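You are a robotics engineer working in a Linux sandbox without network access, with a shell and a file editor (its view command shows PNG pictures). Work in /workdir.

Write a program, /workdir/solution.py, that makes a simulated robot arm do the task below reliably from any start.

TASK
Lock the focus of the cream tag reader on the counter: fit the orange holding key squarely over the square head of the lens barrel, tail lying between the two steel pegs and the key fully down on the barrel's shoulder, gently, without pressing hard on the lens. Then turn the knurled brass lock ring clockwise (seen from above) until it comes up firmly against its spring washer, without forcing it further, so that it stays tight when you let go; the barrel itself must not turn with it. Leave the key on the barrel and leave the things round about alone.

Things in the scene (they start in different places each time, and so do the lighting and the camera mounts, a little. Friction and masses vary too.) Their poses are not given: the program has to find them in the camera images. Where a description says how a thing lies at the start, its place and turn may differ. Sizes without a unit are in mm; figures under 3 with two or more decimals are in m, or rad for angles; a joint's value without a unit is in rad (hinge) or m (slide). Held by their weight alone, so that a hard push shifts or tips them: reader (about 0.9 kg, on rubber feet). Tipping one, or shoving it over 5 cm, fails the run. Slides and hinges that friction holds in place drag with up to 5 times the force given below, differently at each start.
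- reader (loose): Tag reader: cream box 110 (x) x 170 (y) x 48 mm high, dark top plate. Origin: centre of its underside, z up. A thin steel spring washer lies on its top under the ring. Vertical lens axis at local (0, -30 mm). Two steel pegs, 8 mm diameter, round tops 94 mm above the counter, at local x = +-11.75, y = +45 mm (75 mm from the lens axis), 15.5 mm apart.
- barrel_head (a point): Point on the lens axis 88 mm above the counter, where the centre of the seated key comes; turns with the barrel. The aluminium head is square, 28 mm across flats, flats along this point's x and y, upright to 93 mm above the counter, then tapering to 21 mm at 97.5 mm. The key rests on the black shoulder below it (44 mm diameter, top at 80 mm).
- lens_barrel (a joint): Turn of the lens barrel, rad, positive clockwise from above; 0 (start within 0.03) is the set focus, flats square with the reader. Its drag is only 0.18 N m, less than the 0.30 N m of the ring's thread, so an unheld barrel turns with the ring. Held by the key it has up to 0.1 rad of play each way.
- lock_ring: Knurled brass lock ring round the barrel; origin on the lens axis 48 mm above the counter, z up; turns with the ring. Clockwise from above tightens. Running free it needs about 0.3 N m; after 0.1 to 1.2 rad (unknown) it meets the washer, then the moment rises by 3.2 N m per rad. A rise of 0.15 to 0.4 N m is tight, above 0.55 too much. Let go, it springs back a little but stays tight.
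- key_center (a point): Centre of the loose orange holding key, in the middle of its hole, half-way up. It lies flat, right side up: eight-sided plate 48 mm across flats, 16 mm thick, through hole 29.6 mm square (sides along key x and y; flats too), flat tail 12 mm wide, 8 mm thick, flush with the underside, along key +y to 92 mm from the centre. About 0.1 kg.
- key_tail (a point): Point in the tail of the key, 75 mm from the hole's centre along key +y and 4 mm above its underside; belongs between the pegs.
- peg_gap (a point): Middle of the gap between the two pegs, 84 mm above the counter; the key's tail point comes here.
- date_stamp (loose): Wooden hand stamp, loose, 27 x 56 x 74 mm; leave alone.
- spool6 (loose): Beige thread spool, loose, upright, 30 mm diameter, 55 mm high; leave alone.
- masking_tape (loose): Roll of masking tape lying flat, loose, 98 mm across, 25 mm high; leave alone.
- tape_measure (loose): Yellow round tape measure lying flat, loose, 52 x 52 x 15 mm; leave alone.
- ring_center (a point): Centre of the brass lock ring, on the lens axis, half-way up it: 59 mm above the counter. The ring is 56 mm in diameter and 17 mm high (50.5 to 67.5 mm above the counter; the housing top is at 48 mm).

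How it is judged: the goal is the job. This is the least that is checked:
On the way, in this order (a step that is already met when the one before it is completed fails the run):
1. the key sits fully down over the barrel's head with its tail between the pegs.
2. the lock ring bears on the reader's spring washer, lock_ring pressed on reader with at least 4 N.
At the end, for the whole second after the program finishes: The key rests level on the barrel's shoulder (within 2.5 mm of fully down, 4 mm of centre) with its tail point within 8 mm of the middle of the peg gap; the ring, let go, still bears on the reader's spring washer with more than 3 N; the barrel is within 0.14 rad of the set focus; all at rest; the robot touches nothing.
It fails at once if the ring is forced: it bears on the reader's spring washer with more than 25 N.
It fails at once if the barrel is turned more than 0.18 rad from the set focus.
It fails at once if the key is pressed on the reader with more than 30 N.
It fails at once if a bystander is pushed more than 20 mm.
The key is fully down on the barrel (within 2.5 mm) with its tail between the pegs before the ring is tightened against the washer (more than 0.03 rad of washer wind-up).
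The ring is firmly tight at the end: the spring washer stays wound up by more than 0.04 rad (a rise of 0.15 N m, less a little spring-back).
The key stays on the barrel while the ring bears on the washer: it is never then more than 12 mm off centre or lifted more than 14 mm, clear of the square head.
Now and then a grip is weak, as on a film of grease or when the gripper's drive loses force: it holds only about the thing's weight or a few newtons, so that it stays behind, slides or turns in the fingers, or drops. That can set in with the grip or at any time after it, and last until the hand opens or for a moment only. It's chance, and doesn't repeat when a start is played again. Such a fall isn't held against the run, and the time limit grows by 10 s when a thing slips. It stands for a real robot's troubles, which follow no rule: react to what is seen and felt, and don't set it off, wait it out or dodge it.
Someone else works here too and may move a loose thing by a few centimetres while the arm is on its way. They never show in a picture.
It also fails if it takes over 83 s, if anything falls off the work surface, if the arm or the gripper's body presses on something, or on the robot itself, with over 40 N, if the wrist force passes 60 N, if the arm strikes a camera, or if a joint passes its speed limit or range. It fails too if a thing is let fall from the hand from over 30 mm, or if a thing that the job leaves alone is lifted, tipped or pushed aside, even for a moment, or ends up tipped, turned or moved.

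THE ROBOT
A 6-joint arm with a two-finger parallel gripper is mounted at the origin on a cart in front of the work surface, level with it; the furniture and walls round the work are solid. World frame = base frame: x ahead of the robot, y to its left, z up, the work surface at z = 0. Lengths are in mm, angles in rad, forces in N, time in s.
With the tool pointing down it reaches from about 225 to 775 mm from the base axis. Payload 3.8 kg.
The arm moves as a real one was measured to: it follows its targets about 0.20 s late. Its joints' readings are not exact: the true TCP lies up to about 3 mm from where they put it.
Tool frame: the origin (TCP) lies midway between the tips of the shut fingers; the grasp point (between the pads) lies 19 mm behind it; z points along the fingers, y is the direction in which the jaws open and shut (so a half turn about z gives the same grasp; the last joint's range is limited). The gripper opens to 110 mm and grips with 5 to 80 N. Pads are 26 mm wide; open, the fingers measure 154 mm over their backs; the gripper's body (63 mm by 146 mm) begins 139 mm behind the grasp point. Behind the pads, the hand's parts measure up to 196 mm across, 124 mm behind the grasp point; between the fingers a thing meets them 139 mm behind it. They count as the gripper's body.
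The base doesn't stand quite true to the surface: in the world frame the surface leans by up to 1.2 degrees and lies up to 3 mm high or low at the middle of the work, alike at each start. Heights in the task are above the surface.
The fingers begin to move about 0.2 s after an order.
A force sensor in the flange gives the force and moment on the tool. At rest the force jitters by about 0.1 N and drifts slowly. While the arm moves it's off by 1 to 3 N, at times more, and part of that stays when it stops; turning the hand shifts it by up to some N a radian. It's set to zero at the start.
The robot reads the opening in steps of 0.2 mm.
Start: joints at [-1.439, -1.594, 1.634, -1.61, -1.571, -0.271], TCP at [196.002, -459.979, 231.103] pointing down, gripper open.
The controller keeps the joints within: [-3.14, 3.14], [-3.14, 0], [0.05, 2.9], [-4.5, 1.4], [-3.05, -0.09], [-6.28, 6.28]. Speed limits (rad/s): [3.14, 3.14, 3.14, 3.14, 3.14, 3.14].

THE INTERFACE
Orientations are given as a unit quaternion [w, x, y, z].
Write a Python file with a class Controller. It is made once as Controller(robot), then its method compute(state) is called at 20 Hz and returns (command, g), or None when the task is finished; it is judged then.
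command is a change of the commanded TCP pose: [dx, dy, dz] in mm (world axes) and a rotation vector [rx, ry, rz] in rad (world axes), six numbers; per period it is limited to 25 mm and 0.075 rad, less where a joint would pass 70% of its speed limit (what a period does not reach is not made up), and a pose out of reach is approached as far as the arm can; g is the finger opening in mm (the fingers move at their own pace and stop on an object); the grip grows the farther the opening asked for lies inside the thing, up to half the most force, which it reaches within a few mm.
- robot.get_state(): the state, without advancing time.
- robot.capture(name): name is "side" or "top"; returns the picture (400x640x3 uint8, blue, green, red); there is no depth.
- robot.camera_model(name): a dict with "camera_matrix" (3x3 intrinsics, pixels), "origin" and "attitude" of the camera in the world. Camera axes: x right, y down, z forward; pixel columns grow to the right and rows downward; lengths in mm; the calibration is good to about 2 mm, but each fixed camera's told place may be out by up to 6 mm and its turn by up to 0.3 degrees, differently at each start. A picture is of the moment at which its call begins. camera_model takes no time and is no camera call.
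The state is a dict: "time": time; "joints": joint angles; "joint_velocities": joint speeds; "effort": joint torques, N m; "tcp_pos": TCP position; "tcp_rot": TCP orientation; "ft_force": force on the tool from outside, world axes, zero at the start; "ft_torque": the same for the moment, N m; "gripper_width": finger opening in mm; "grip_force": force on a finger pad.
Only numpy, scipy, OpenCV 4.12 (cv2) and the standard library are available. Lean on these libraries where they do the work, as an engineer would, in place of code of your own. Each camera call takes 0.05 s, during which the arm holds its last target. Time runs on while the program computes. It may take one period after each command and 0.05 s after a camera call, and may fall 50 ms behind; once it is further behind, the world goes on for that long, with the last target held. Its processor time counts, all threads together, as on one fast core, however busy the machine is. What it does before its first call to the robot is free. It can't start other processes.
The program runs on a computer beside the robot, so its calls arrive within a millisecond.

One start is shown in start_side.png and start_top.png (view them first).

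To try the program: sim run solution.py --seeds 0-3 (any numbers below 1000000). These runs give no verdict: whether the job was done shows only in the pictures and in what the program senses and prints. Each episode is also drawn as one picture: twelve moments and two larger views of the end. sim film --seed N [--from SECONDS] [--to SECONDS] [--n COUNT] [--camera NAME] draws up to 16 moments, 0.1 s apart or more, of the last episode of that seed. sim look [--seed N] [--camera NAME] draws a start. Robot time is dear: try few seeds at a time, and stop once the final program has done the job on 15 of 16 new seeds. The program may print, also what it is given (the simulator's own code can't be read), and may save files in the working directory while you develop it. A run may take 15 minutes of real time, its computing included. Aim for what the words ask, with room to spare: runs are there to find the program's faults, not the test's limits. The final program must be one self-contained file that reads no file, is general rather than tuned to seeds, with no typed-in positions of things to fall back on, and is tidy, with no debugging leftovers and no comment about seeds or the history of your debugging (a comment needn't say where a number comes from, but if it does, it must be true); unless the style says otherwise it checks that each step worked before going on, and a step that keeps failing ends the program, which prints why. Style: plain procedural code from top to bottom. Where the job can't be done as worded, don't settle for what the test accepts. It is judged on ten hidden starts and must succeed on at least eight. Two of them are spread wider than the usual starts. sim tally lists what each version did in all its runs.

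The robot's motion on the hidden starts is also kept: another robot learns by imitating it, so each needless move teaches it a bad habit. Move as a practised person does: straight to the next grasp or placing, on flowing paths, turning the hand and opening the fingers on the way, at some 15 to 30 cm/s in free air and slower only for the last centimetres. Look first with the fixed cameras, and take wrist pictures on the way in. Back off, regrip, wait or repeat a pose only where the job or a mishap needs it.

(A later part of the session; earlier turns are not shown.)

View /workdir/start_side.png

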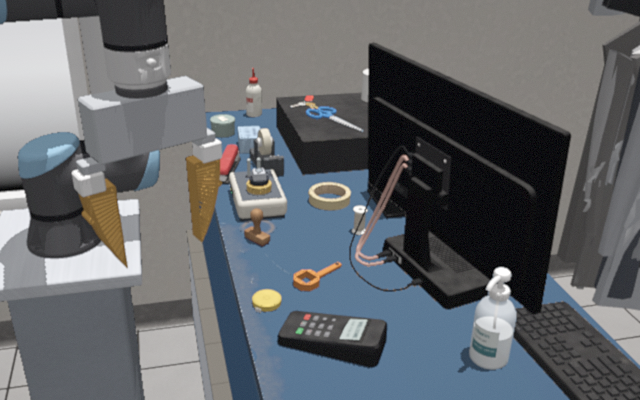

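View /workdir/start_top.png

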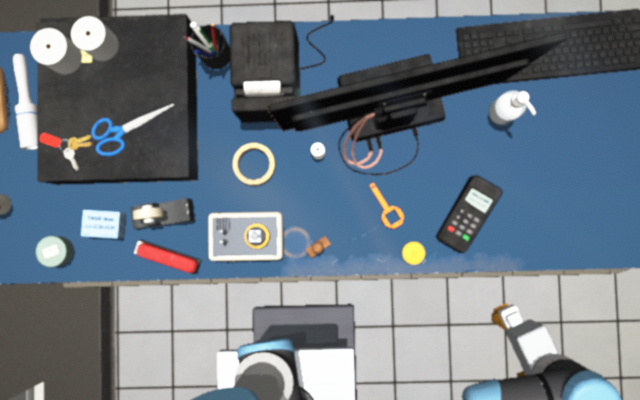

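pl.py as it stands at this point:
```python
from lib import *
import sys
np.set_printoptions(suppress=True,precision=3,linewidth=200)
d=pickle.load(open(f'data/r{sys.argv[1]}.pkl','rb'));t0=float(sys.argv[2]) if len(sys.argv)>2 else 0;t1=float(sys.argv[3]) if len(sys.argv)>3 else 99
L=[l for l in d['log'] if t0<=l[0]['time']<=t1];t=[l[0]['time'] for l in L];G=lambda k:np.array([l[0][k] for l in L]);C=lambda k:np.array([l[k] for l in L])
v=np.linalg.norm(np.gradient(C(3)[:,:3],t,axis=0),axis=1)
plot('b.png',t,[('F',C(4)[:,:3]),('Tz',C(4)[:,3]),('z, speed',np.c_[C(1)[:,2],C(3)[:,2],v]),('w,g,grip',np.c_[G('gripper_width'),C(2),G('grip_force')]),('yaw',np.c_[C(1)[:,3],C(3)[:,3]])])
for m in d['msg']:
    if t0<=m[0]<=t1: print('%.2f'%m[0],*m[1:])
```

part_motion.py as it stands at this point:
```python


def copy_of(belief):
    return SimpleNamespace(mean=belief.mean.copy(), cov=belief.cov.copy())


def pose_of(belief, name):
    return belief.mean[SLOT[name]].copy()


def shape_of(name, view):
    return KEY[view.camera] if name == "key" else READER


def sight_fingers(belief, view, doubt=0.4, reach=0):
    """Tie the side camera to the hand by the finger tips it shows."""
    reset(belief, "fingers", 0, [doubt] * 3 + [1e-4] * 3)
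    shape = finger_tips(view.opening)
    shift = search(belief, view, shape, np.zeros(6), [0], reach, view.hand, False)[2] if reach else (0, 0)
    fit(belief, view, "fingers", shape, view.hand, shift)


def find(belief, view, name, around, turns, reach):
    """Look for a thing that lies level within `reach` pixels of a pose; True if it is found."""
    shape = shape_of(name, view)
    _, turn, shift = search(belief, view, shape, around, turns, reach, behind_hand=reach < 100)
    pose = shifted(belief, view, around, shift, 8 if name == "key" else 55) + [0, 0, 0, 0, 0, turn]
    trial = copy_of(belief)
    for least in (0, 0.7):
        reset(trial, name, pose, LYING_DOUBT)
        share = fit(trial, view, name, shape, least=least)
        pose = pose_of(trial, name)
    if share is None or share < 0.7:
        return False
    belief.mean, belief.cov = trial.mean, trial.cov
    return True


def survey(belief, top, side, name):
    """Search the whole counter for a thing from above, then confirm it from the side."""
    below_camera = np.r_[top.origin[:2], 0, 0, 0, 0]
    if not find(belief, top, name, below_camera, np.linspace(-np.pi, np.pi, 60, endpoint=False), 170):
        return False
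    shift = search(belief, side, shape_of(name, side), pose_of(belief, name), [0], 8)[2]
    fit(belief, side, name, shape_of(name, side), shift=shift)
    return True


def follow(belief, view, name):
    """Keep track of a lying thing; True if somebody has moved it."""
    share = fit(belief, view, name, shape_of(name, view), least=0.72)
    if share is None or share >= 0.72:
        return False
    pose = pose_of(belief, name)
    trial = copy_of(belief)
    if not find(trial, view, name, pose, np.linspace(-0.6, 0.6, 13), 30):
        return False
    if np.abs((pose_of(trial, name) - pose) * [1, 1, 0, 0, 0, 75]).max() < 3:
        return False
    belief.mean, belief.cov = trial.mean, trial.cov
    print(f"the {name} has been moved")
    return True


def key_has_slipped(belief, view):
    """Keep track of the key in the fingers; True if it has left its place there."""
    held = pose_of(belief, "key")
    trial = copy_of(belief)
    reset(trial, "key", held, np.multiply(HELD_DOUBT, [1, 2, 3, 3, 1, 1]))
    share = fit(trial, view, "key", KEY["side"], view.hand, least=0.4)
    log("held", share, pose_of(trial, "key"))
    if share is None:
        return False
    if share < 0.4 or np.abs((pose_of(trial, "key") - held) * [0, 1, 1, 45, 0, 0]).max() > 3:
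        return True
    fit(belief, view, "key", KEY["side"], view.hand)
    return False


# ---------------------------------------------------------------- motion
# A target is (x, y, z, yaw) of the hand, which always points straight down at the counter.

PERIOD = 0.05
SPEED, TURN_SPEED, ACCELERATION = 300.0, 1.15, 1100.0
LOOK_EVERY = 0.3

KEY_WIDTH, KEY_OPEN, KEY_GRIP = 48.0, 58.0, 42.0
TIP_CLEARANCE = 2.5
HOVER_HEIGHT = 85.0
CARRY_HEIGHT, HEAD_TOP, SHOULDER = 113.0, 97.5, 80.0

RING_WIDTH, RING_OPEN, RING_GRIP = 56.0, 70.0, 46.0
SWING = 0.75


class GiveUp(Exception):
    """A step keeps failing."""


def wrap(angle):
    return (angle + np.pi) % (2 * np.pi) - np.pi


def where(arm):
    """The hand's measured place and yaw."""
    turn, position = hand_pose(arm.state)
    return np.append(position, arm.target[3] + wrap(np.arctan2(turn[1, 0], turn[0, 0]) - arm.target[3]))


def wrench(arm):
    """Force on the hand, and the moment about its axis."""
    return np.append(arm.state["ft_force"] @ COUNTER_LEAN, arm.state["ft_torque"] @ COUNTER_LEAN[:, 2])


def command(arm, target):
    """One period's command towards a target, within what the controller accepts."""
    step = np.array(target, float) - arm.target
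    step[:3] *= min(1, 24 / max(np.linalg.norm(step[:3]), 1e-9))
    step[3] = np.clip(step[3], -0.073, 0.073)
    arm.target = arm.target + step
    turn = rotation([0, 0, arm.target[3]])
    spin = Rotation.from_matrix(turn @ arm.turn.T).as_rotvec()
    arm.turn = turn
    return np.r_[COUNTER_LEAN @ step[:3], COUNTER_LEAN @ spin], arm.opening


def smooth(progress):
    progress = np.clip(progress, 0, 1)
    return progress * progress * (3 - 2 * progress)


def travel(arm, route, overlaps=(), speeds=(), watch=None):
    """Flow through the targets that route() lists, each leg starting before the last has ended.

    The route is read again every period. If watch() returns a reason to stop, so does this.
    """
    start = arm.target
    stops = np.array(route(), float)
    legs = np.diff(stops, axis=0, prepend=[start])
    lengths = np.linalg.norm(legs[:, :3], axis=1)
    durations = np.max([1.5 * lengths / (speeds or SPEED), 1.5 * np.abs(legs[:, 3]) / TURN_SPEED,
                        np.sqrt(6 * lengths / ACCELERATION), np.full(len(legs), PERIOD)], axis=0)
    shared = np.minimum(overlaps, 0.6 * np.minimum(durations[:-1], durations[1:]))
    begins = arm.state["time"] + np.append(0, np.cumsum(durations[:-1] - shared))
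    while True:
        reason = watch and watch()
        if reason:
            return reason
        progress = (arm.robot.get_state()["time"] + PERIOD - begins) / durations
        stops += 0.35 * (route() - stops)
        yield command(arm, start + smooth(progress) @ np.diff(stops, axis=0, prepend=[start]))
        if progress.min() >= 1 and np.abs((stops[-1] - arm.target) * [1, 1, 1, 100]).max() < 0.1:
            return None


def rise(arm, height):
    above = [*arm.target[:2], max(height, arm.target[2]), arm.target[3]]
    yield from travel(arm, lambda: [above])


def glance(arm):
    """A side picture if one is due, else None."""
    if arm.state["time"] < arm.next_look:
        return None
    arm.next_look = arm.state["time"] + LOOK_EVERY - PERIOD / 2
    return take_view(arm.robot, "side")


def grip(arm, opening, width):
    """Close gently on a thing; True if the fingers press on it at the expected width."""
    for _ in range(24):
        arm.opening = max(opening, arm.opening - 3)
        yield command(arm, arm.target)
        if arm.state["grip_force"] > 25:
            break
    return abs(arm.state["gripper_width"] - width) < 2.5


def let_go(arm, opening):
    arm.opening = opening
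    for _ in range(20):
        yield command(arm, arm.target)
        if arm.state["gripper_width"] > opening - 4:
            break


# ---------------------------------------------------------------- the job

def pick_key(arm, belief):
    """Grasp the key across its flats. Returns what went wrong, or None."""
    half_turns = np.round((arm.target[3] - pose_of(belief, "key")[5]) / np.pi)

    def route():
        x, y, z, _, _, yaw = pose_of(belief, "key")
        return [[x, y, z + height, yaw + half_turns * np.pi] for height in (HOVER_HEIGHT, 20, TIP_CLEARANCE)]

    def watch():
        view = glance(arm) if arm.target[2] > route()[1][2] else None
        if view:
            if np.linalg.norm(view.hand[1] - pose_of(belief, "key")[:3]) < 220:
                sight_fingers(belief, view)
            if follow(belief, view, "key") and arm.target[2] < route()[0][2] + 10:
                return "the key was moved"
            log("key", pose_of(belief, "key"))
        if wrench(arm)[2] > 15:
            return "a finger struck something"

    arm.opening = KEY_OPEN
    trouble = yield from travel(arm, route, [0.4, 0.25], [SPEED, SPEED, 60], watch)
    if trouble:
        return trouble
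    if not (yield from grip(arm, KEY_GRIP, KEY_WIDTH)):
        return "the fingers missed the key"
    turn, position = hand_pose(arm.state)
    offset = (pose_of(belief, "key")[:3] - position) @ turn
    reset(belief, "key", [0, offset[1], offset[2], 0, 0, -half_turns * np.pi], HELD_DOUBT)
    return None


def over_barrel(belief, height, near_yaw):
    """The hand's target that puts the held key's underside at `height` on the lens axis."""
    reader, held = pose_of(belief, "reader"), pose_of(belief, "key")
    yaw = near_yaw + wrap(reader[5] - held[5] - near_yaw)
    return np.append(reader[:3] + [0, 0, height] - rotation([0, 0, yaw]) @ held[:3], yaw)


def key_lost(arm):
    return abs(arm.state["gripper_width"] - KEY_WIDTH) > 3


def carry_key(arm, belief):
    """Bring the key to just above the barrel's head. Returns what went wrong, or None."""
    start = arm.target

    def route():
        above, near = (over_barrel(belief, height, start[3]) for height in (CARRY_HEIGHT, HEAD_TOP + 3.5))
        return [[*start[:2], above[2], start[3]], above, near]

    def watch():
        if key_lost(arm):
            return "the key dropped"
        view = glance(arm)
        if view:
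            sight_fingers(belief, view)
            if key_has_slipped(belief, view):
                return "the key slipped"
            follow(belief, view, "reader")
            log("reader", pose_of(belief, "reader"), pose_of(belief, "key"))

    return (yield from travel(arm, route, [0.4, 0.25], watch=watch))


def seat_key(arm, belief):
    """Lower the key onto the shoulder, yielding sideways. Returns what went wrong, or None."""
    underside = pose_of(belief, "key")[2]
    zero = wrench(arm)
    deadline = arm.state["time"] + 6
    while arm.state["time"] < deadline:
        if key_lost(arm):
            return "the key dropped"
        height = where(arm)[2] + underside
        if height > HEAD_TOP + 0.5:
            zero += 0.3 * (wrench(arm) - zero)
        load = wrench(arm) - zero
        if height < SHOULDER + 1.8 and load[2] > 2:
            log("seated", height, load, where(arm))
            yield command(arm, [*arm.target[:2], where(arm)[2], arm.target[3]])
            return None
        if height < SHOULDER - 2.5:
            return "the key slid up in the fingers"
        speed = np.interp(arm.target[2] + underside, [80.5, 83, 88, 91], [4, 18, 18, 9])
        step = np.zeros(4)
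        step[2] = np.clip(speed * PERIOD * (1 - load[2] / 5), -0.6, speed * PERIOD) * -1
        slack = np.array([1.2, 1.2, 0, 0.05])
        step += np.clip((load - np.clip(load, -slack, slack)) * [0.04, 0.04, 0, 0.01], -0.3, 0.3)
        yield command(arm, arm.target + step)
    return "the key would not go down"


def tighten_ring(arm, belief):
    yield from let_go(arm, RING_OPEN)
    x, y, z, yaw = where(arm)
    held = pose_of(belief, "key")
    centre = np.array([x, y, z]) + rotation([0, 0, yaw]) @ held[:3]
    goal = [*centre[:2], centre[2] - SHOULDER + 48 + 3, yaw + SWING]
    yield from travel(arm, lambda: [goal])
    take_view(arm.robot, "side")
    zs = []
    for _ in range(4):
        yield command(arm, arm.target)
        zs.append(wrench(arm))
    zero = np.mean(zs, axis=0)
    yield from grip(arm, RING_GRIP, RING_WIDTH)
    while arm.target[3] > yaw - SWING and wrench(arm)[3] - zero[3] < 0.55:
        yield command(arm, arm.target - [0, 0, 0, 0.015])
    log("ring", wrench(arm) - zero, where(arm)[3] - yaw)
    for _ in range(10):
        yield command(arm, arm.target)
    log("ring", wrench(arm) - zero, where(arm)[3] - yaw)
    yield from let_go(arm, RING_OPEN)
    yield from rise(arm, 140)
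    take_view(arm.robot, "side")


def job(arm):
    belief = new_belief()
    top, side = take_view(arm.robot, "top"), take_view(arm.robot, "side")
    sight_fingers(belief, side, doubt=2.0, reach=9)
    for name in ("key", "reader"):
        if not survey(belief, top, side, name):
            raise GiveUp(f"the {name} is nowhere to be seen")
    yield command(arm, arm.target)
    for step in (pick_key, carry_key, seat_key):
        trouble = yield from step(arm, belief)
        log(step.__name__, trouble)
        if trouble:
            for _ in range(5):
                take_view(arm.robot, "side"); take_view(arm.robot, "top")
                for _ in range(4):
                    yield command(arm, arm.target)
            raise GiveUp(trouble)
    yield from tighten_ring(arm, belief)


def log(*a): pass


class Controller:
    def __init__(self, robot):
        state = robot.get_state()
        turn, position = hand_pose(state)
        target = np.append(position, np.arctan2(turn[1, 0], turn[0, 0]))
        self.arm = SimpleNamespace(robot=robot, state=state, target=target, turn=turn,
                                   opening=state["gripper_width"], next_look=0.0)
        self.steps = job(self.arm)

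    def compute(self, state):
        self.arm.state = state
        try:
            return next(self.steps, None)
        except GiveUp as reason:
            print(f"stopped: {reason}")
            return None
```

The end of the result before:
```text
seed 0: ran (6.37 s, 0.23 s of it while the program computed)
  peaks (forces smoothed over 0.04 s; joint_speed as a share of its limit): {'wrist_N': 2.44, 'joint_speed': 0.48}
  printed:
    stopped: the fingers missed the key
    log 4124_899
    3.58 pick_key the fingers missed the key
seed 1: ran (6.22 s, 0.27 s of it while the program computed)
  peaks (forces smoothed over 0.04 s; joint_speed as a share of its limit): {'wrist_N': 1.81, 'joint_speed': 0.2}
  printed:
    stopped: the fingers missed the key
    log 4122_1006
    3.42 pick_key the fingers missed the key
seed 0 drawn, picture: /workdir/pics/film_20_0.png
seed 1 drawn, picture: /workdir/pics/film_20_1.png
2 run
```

```bash
cd /workdir; python3 pl.py 4124_899; python3 -c "
import pickle
d=pickle.load(open('data/r4124_899.pkl','rb'))
for l in d['log'][-45:-18]: print(round(l[0]['time'],2),l[2],l[0]['gripper_width'],l[0]['grip_force'],l[3].round(2),l[4].round(2))"
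```

View /workdir/pics/film_20_0.png

```text
0.38 key [ 474.778 -127.457   -0.011   -0.       0.      -0.914]
0.68 key [ 474.736 -127.648   -0.009   -0.       0.      -0.913]
0.97 key [ 474.716 -127.811   -0.008   -0.       0.      -0.912]
1.27 key [ 474.697 -127.953   -0.005   -0.       0.      -0.912]
1.57 key [ 474.668 -128.106   -0.003   -0.       0.      -0.912]
1.88 key [ 474.654 -128.235   -0.001   -0.       0.      -0.912]
2.17 key [ 474.717 -130.191    0.002   -0.       0.      -0.912]
2.48 key [ 474.51  -130.437    0.005   -0.       0.      -0.912]
2.77 key [ 474.537 -130.636    0.007   -0.       0.      -0.912]
3.58 pick_key the fingers missed the key
2.27 58.0 58.08 0.0 [ 423.6  -190.72  111.74   -3.81] [ 5.75 -3.59 -0.11 -0.01]
2.33 58.0 58.08 0.0 [ 429.51 -183.67  108.7    -3.84] [ 4.95 -5.01  0.33 -0.01]
2.38 58.0 58.08 0.0 [ 435.88 -176.27  105.44   -3.87] [ 4.66 -5.25 -0.09 -0.01]
2.42 58.0 58.08 0.0 [ 441.99 -169.2   102.08   -3.9 ] [ 5.61 -4.94 -0.36 -0.02]
2.48 58.0 58.08 0.0 [ 447.59 -162.79   98.37   -3.92] [ 5.35 -5.08  0.1  -0.02]
2.58 58.0 58.08 0.0 [ 456.46 -152.33   89.2    -3.96] [ 5.44 -5.44  0.17 -0.02]
2.62 58.0 58.08 0.0 [ 459.92 -148.58   83.89   -3.98] [ 5.85 -6.34  1.56 -0.02]
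2.67 58.0 58.08 0.0 [ 463.09 -145.18   76.58   -3.99] [ 6.15 -5.29  0.41 -0.02]
2.73 58.0 58.08 0.0 [ 465.45 -142.32   68.25   -4.  ] [ 6.26 -5.23 -0.82 -0.03]
2.77 58.0 58.08 0.0 [ 467.12 -140.28   59.73   -4.01] [ 6.33 -5.36 -0.86 -0.03]
2.88 58.0 58.08 0.0 [ 468.74 -137.97   43.5    -4.02] [ 5.81 -6.13 -1.01 -0.03]
2.92 58.0 58.08 0.0 [ 469.29 -137.53   36.58   -4.02] [ 6.71 -6.22  0.41 -0.03]
2.98 58.0 58.08 0.0 [ 469.56 -137.24   29.31   -4.03] [ 5.87 -6.18 -0.49 -0.03]
3.02 58.0 58.08 0.0 [ 469.56 -137.     22.79   -4.03] [ 5.75 -6.71 -0.18 -0.03]
3.08 58.0 58.08 0.0 [ 469.55 -136.86   17.51   -4.03] [ 5.91 -5.79 -0.49 -0.03]
3.12 55.0 58.08 0.0 [ 469.54 -136.79   13.42   -4.03] [ 5.77 -6.16 -1.   -0.02]
3.17 52.0 58.08 0.0 [ 469.53 -136.74   10.43   -4.03] [ 5.49 -6.29 -0.86 -0.01]
3.23 49.0 58.08 0.0 [ 469.61 -136.78    8.51   -4.03] [ 5.73 -6.67 -0.04 -0.02]
3.27 46.0 58.08 0.0 [ 469.57 -136.75    7.15   -4.03] [ 5.62 -6.03 -0.07 -0.03]
3.33 43.0 58.08 0.0 [ 469.57 -136.74    6.33   -4.03] [ 5.71 -6.35 -0.09 -0.03]
3.38 42.0 55.967999999999996 0.0 [ 469.6  -136.76    5.85   -4.03] [ 5.34 -6.45 -0.05 -0.03]
3.42 42.0 53.328 0.0 [ 469.62 -136.76    5.55   -4.03] [ 5.5  -6.32  0.03 -0.03]
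3.48 42.0 50.512 0.20341293420642614 [ 469.61 -136.75    5.37   -4.03] [ 5.23 -6.02  0.48 -0.02]
3.52 42.0 47.52 1.153475956580704 [ 469.62 -136.75    5.26   -4.03] [ 5.49 -5.97  0.06 -0.02]
3.58 42.0 44.879999999999995 38.34547935286537 [ 469.64 -136.77    5.22   -4.03] [ 4.7  -5.9   1.45 -0.02]
3.73 42.0 44.879999999999995 39.999627673532814 [ 469.67 -136.79    5.21   -4.03] [ 4.34 -5.86  2.13 -0.01]
3.77 42.0 44.879999999999995 39.99985120492056 [ 469.69 -136.79    5.21   -4.03] [ 4.55 -5.73  2.17 -0.01]
```

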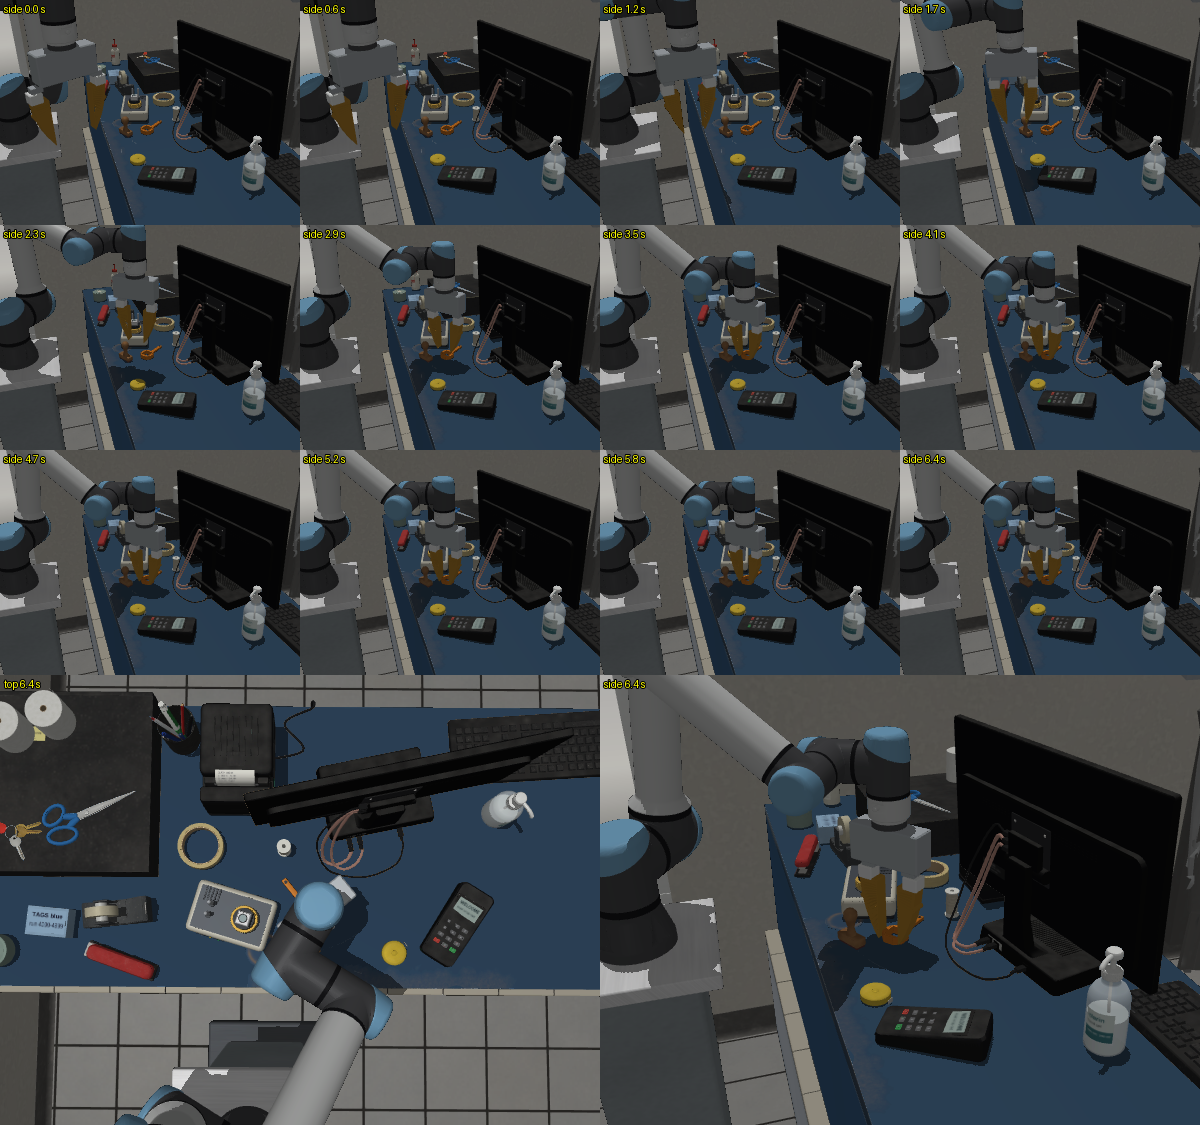

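```bash
cd /workdir; python3 - <<'E'
s=open('part_motion.py').read()
s=s.replace('''    step[:3] *= min(1, 24 / max(np.linalg.norm(step[:3]), 1e-9))
    step[3] = np.clip(step[3], -0.073, 0.073)
''','''    wrist_turn = step[3] - base_turn(arm.target, target)
    step /= max(1, np.linalg.norm(step[:3]) / 22, abs(step[3]) / 0.073, abs(wrist_turn) / 0.085)
''')
s=s.replace('''def command(arm''','''def base_turn(start, end):
    return wrap(np.arctan2(end[1], end[0]) - np.arctan2(start[1], start[0]))


def command(arm''')
s=s.replace('''    half_turns = np.round((arm.target[3] - pose_of(belief, "key")[5]) / np.pi)
''','''    key = pose_of(belief, "key")
    half_turns = np.round((arm.target[3] + base_turn(arm.target, key) - key[5]) / np.pi)
''')
s=s.replace('abs(arm.state["gripper_width"] - width) < 2.5','holds(arm, width)')
s=s.replace('''def key_lost(arm):
    return abs(arm.state["gripper_width"] - KEY_WIDTH) > 3


''','').replace("key_lost(arm)","not holds(arm, KEY_WIDTH)")
s=s.replace('''def grip(arm''','''def holds(arm, width):
    """Whether the opening, allowing for the pads' give, is that of a thing this wide."""
    return abs(arm.state["gripper_width"] + arm.state["grip_force"] / PAD_STIFFNESS - width) < 3


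def grip(arm''').replace("LOOK_EVERY = 0.3\n","LOOK_EVERY = 0.3\nPAD_STIFFNESS = 13.0\n")
open('part_motion.py','w').write(s)
E
cat part_vision.py part_motion.py part_dev.py > dev.py; sim run dev.py --seeds 0-1;python3 pl.py 4124_899
```

View /workdir/b.png

```text
seed 0: ran (17.36 s, 0.31 s of it while the program computed)
  peaks (forces smoothed over 0.04 s; joint_speed as a share of its limit): {'wrist_N': 7.84, 'joint_speed': 0.34}
  printed:
    log 4124_899
    3.71 pick_key None
    5.06 carry_key None
    7.26 seated 80.44384639299386 [-2.296 -0.744  6.439  0.021] [460.55    3.722  82.768  -0.295]
    7.31 seat_key None
    14.46 ring [-7.388  8.107  2.5    0.511] -0.6938404924597674
    14.96 ring [-7.369  9.02   2.434  0.539] -0.748788489754129
seed 1: ran (18.3 s, 0.25 s of it while the program computed)
  peaks (forces smoothed over 0.04 s; joint_speed as a share of its limit): {'wrist_N': 4.89, 'joint_speed': 0.34}
  printed:
    log 4122_1006
    3.40 pick_key None
    6.00 carry_key None
    8.25 seated 80.34567332464911 [ 0.071 -0.894  3.049 -0.002] [509.964 -13.765  82.872   0.268]
    8.30 seat_key None
    15.45 ring [3.835 3.368 1.257 0.404] -0.6938972329066178
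    15.95 ring [3.75  3.835 0.882 0.511] -0.7487373616276591
seed 0 drawn, picture: /workdir/pics/film_22_0.png
seed 1 drawn, picture: /workdir/pics/film_22_1.png
2 run
0.41 key [ 474.762 -127.442   -0.011   -0.       0.      -0.914]
0.71 key [ 474.723 -127.631   -0.009   -0.       0.      -0.913]
1.01 key [ 474.7   -127.783   -0.007   -0.       0.      -0.913]
1.31 key [ 474.689 -127.922   -0.005   -0.       0.      -0.913]
1.61 key [ 474.667 -128.063   -0.004   -0.       0.      -0.912]
1.91 key [ 474.657 -128.187   -0.002   -0.       0.      -0.912]
2.21 key [ 474.135 -129.982    0.002   -0.       0.      -0.912]
2.51 key [ 474.155 -130.497    0.004   -0.       0.      -0.912]
2.81 key [ 474.326 -130.639    0.006   -0.       0.      -0.912]
3.71 pick_key None
3.71 held 1.0 [ 0.001  0.086 -2.575  0.004  0.001 -0.   ]
3.71 reader [460.394   4.138  -0.022   0.      0.     -0.293] [ 0.001  0.042 -2.569  0.004  0.001 -0.   ]
4.01 held 1.0 [-0.002 -0.13  -2.351  0.003  0.002  0.   ]
4.01 reader [460.485   4.273  -0.024   0.      0.     -0.293] [-0.002  0.038 -2.499  0.003  0.002  0.001]
4.31 held 1.0 [ 0.005  0.969 -3.1    0.004  0.002  0.003]
4.31 reader [460.517   4.324  -0.024   0.      0.     -0.292] [ 0.003  0.169 -2.578  0.003  0.002  0.002]
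4.61 held 0.9047619047619048 [ 0.006  0.733 -1.91   0.008  0.003  0.002]
4.61 reader [460.589   4.282  -0.027   0.      0.     -0.292] [ 0.009  0.219 -2.439  0.001  0.003  0.002]
4.91 held 0.9629629629629629 [ 0.     0.19  -1.795 -0.013  0.003  0.004]
4.91 reader [460.726   4.41   -0.027   0.      0.     -0.292] [ 0.009  0.303 -2.324 -0.001  0.004  0.003]
5.06 carry_key None
7.26 seated 80.44384639299386 [-2.296 -0.744  6.439  0.021] [460.55    3.722  82.768  -0.295]
7.31 seat_key None
14.46 ring [-7.388  8.107  2.5    0.511] -0.6938404924597674
14.96 ring [-7.369  9.02   2.434  0.539] -0.748788489754129
```

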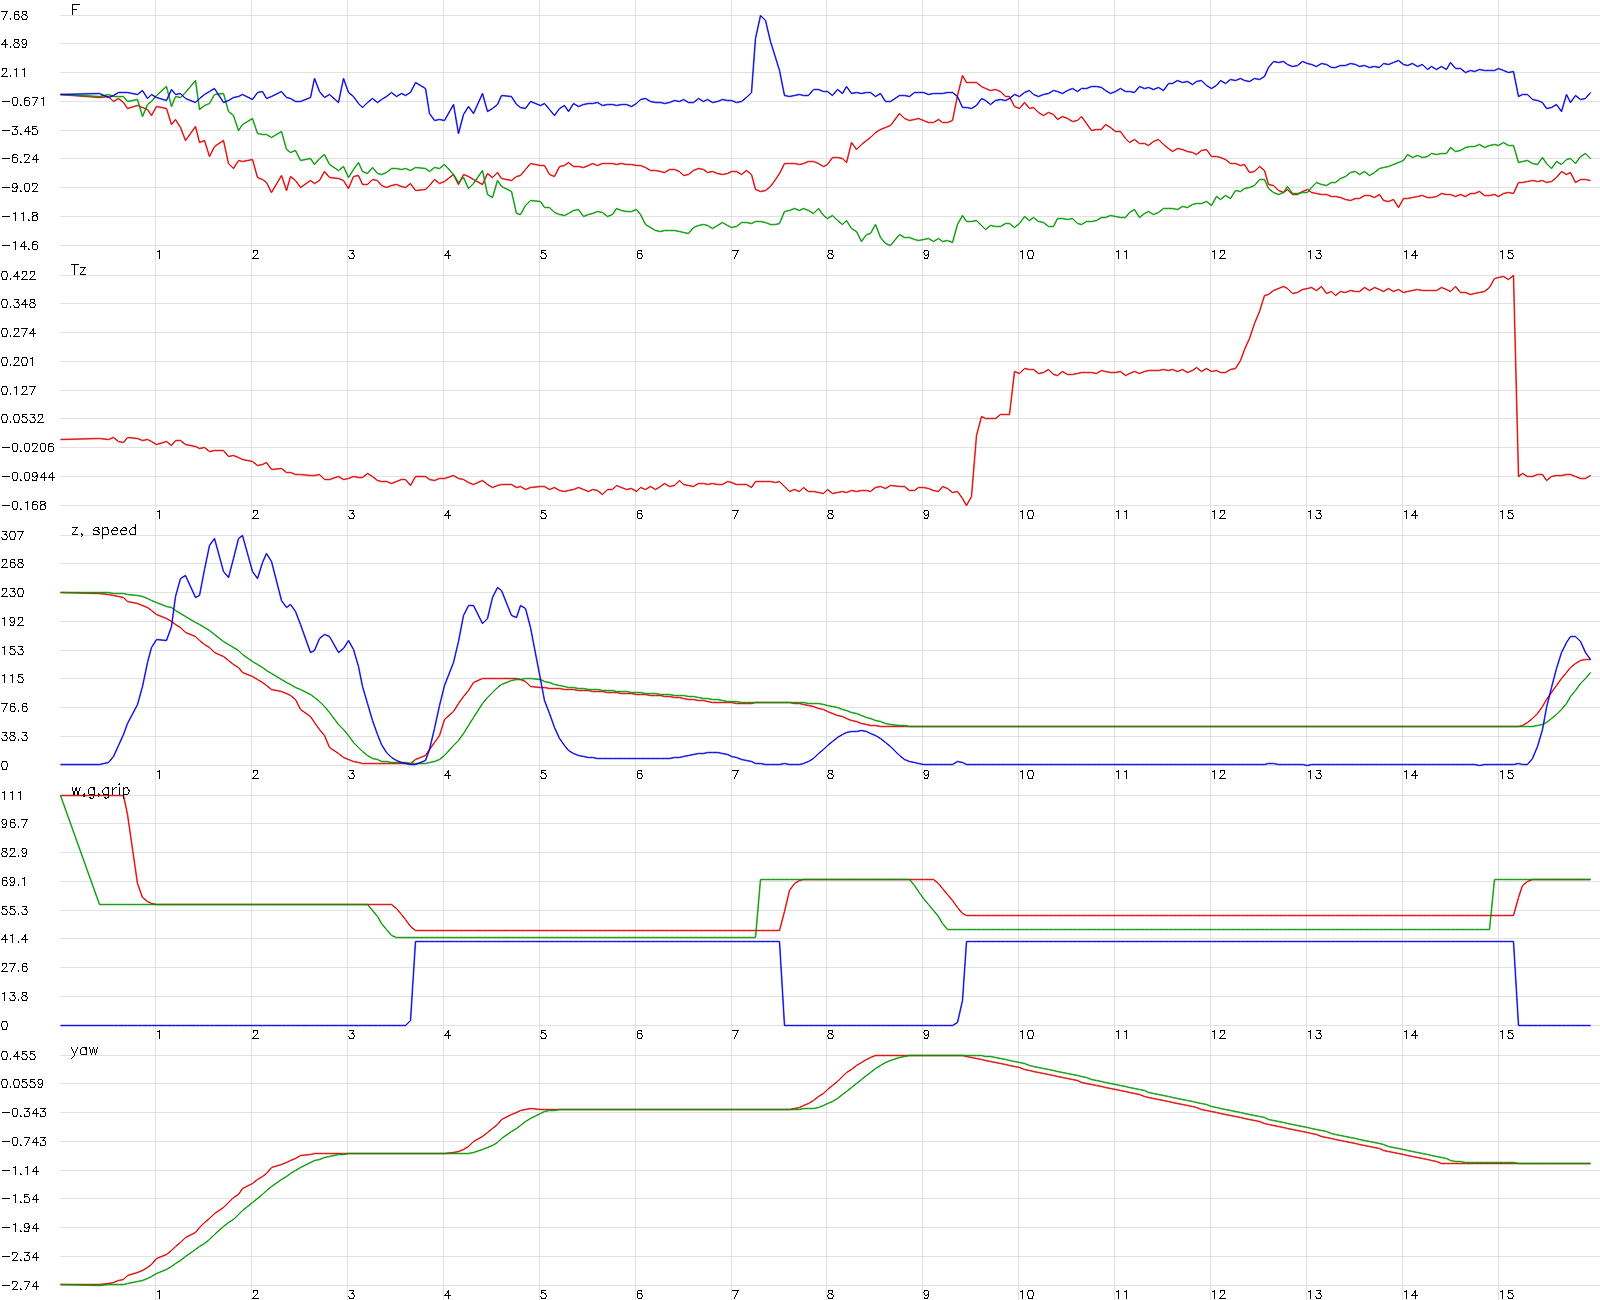

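View /workdir/pics/film_22_0.png

```bash
cd /workdir; python3 pl.py 4122_1006
```

View /workdir/b.png

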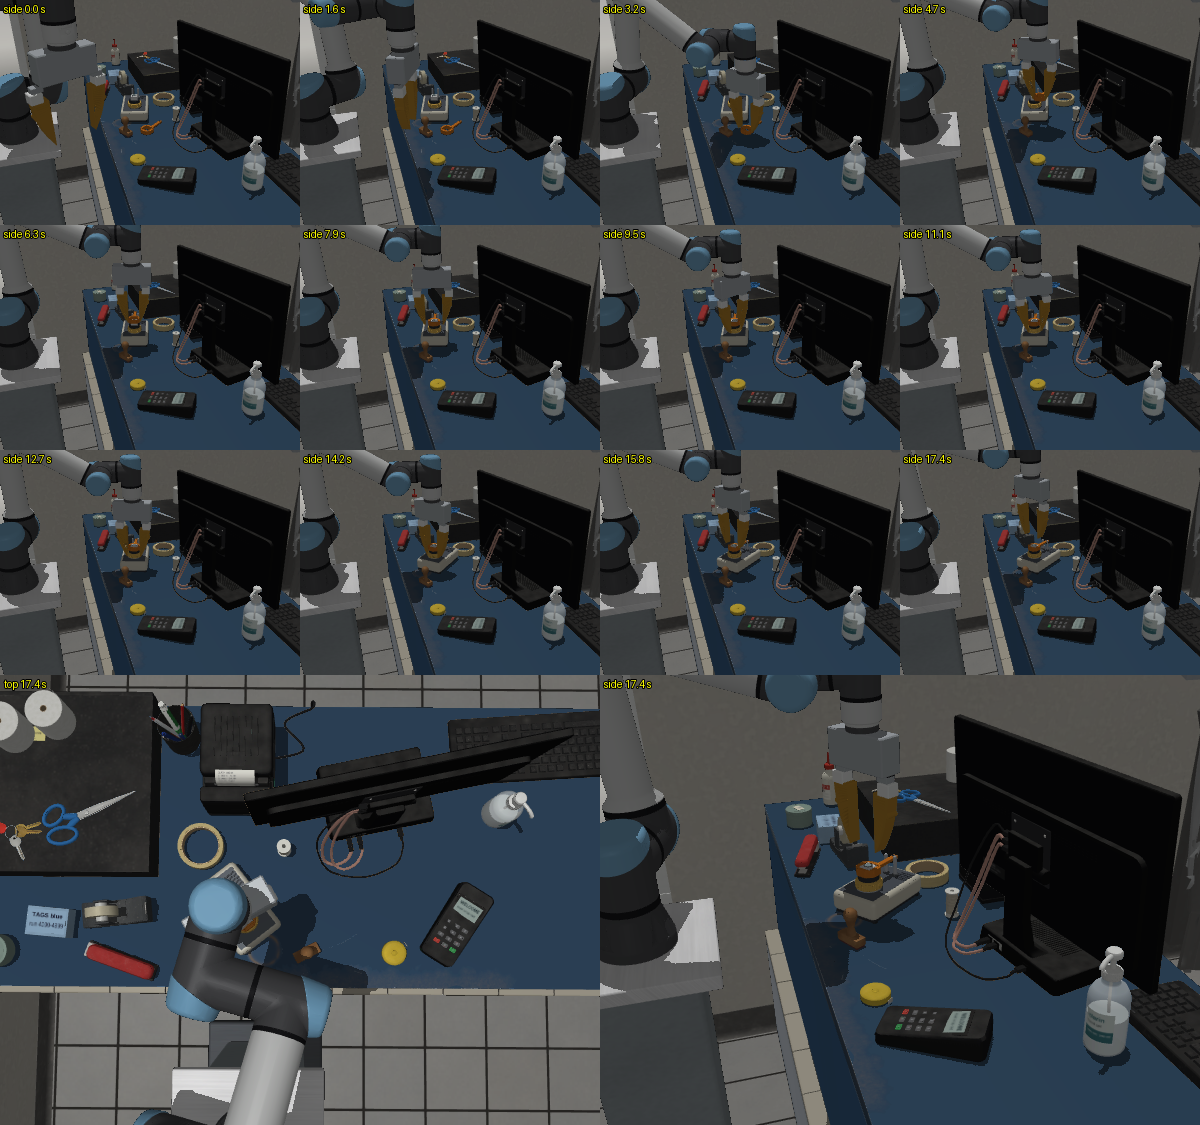

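```text
0.40 key [ 508.177 -228.833   -0.007    0.       0.      -1.319]
0.70 key [ 508.149 -228.976   -0.004    0.       0.      -1.319]
1.00 key [ 508.115 -229.093   -0.001    0.       0.      -1.319]
1.30 key [ 508.068 -229.229    0.002    0.       0.      -1.319]
1.60 key [ 508.027 -229.345    0.005    0.       0.      -1.318]
1.90 key [ 508.241 -231.659    0.013    0.       0.      -1.319]
2.20 key [ 508.245 -232.049    0.015    0.       0.      -1.319]
2.50 key [ 508.382 -232.274    0.016    0.       0.      -1.319]
3.40 pick_key None
3.40 held 0.7608695652173914 [-0.001 -0.585 -2.891  0.006  0.     0.   ]
3.40 reader [509.15  -13.387  -0.034   0.      0.      0.27 ] [-0.    -0.448 -2.756  0.004  0.     0.   ]
3.70 held 0.8541666666666666 [ 0.001 -0.385 -3.103  0.002  0.001  0.   ]
3.70 reader [509.171 -13.355  -0.033   0.      0.      0.27 ] [ 0.001 -0.474 -2.834  0.002  0.001  0.   ]
4.00 held 0.8367346938775511 [-0.     0.07  -2.491 -0.003  0.001  0.001]
4.00 reader [509.24  -13.213  -0.032   0.      0.      0.27 ] [ 0.001 -0.255 -2.738  0.002  0.001  0.001]
4.30 held 0.9761904761904762 [ 0.003  0.408 -2.919  0.007  0.001  0.002]
4.30 reader [509.244 -13.195  -0.033   0.      0.      0.271] [ 0.005 -0.179 -2.734  0.003  0.001  0.001]
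4.60 held 0.8484848484848485 [ 0.     0.135 -1.698 -0.001  0.001  0.004]
4.60 reader [509.29  -13.223  -0.036   0.      0.      0.271] [ 0.005 -0.139 -2.663  0.001  0.     0.003]
4.90 held 0.8333333333333334 [ 0.008 -0.13  -2.504 -0.025 -0.     0.002]
4.90 reader [509.566 -13.464  -0.039   0.      0.      0.27 ] [ 0.019  0.006 -2.686 -0.002  0.     0.002]
5.20 held 0.8918918918918919 [ 0.014  0.074 -2.604 -0.004 -0.     0.001]
5.20 reader [509.817 -13.463  -0.039   0.      0.      0.269] [ 0.016  0.124 -2.684 -0.002 -0.     0.001]
5.50 held 0.9629629629629629 [ 0.026 -0.04  -2.51  -0.01  -0.    -0.   ]
5.50 reader [509.926 -13.369  -0.034   0.      0.      0.269] [ 0.026  0.15  -2.625 -0.002  0.     0.001]
5.80 held 1.0 [ 0.028 -0.034 -2.247 -0.013  0.     0.001]
5.80 reader [509.916 -13.306  -0.038   0.      0.      0.269] [ 0.035  0.137 -2.526 -0.003  0.001  0.001]
6.00 carry_key None
8.25 seated 80.34567332464911 [ 0.071 -0.894  3.049 -0.002] [509.964 -13.765  82.872   0.268]
8.30 seat_key None
15.45 ring [3.835 3.368 1.257 0.404] -0.6938972329066178
15.95 ring [3.75  3.835 0.882 0.511] -0.7487373616276591
```

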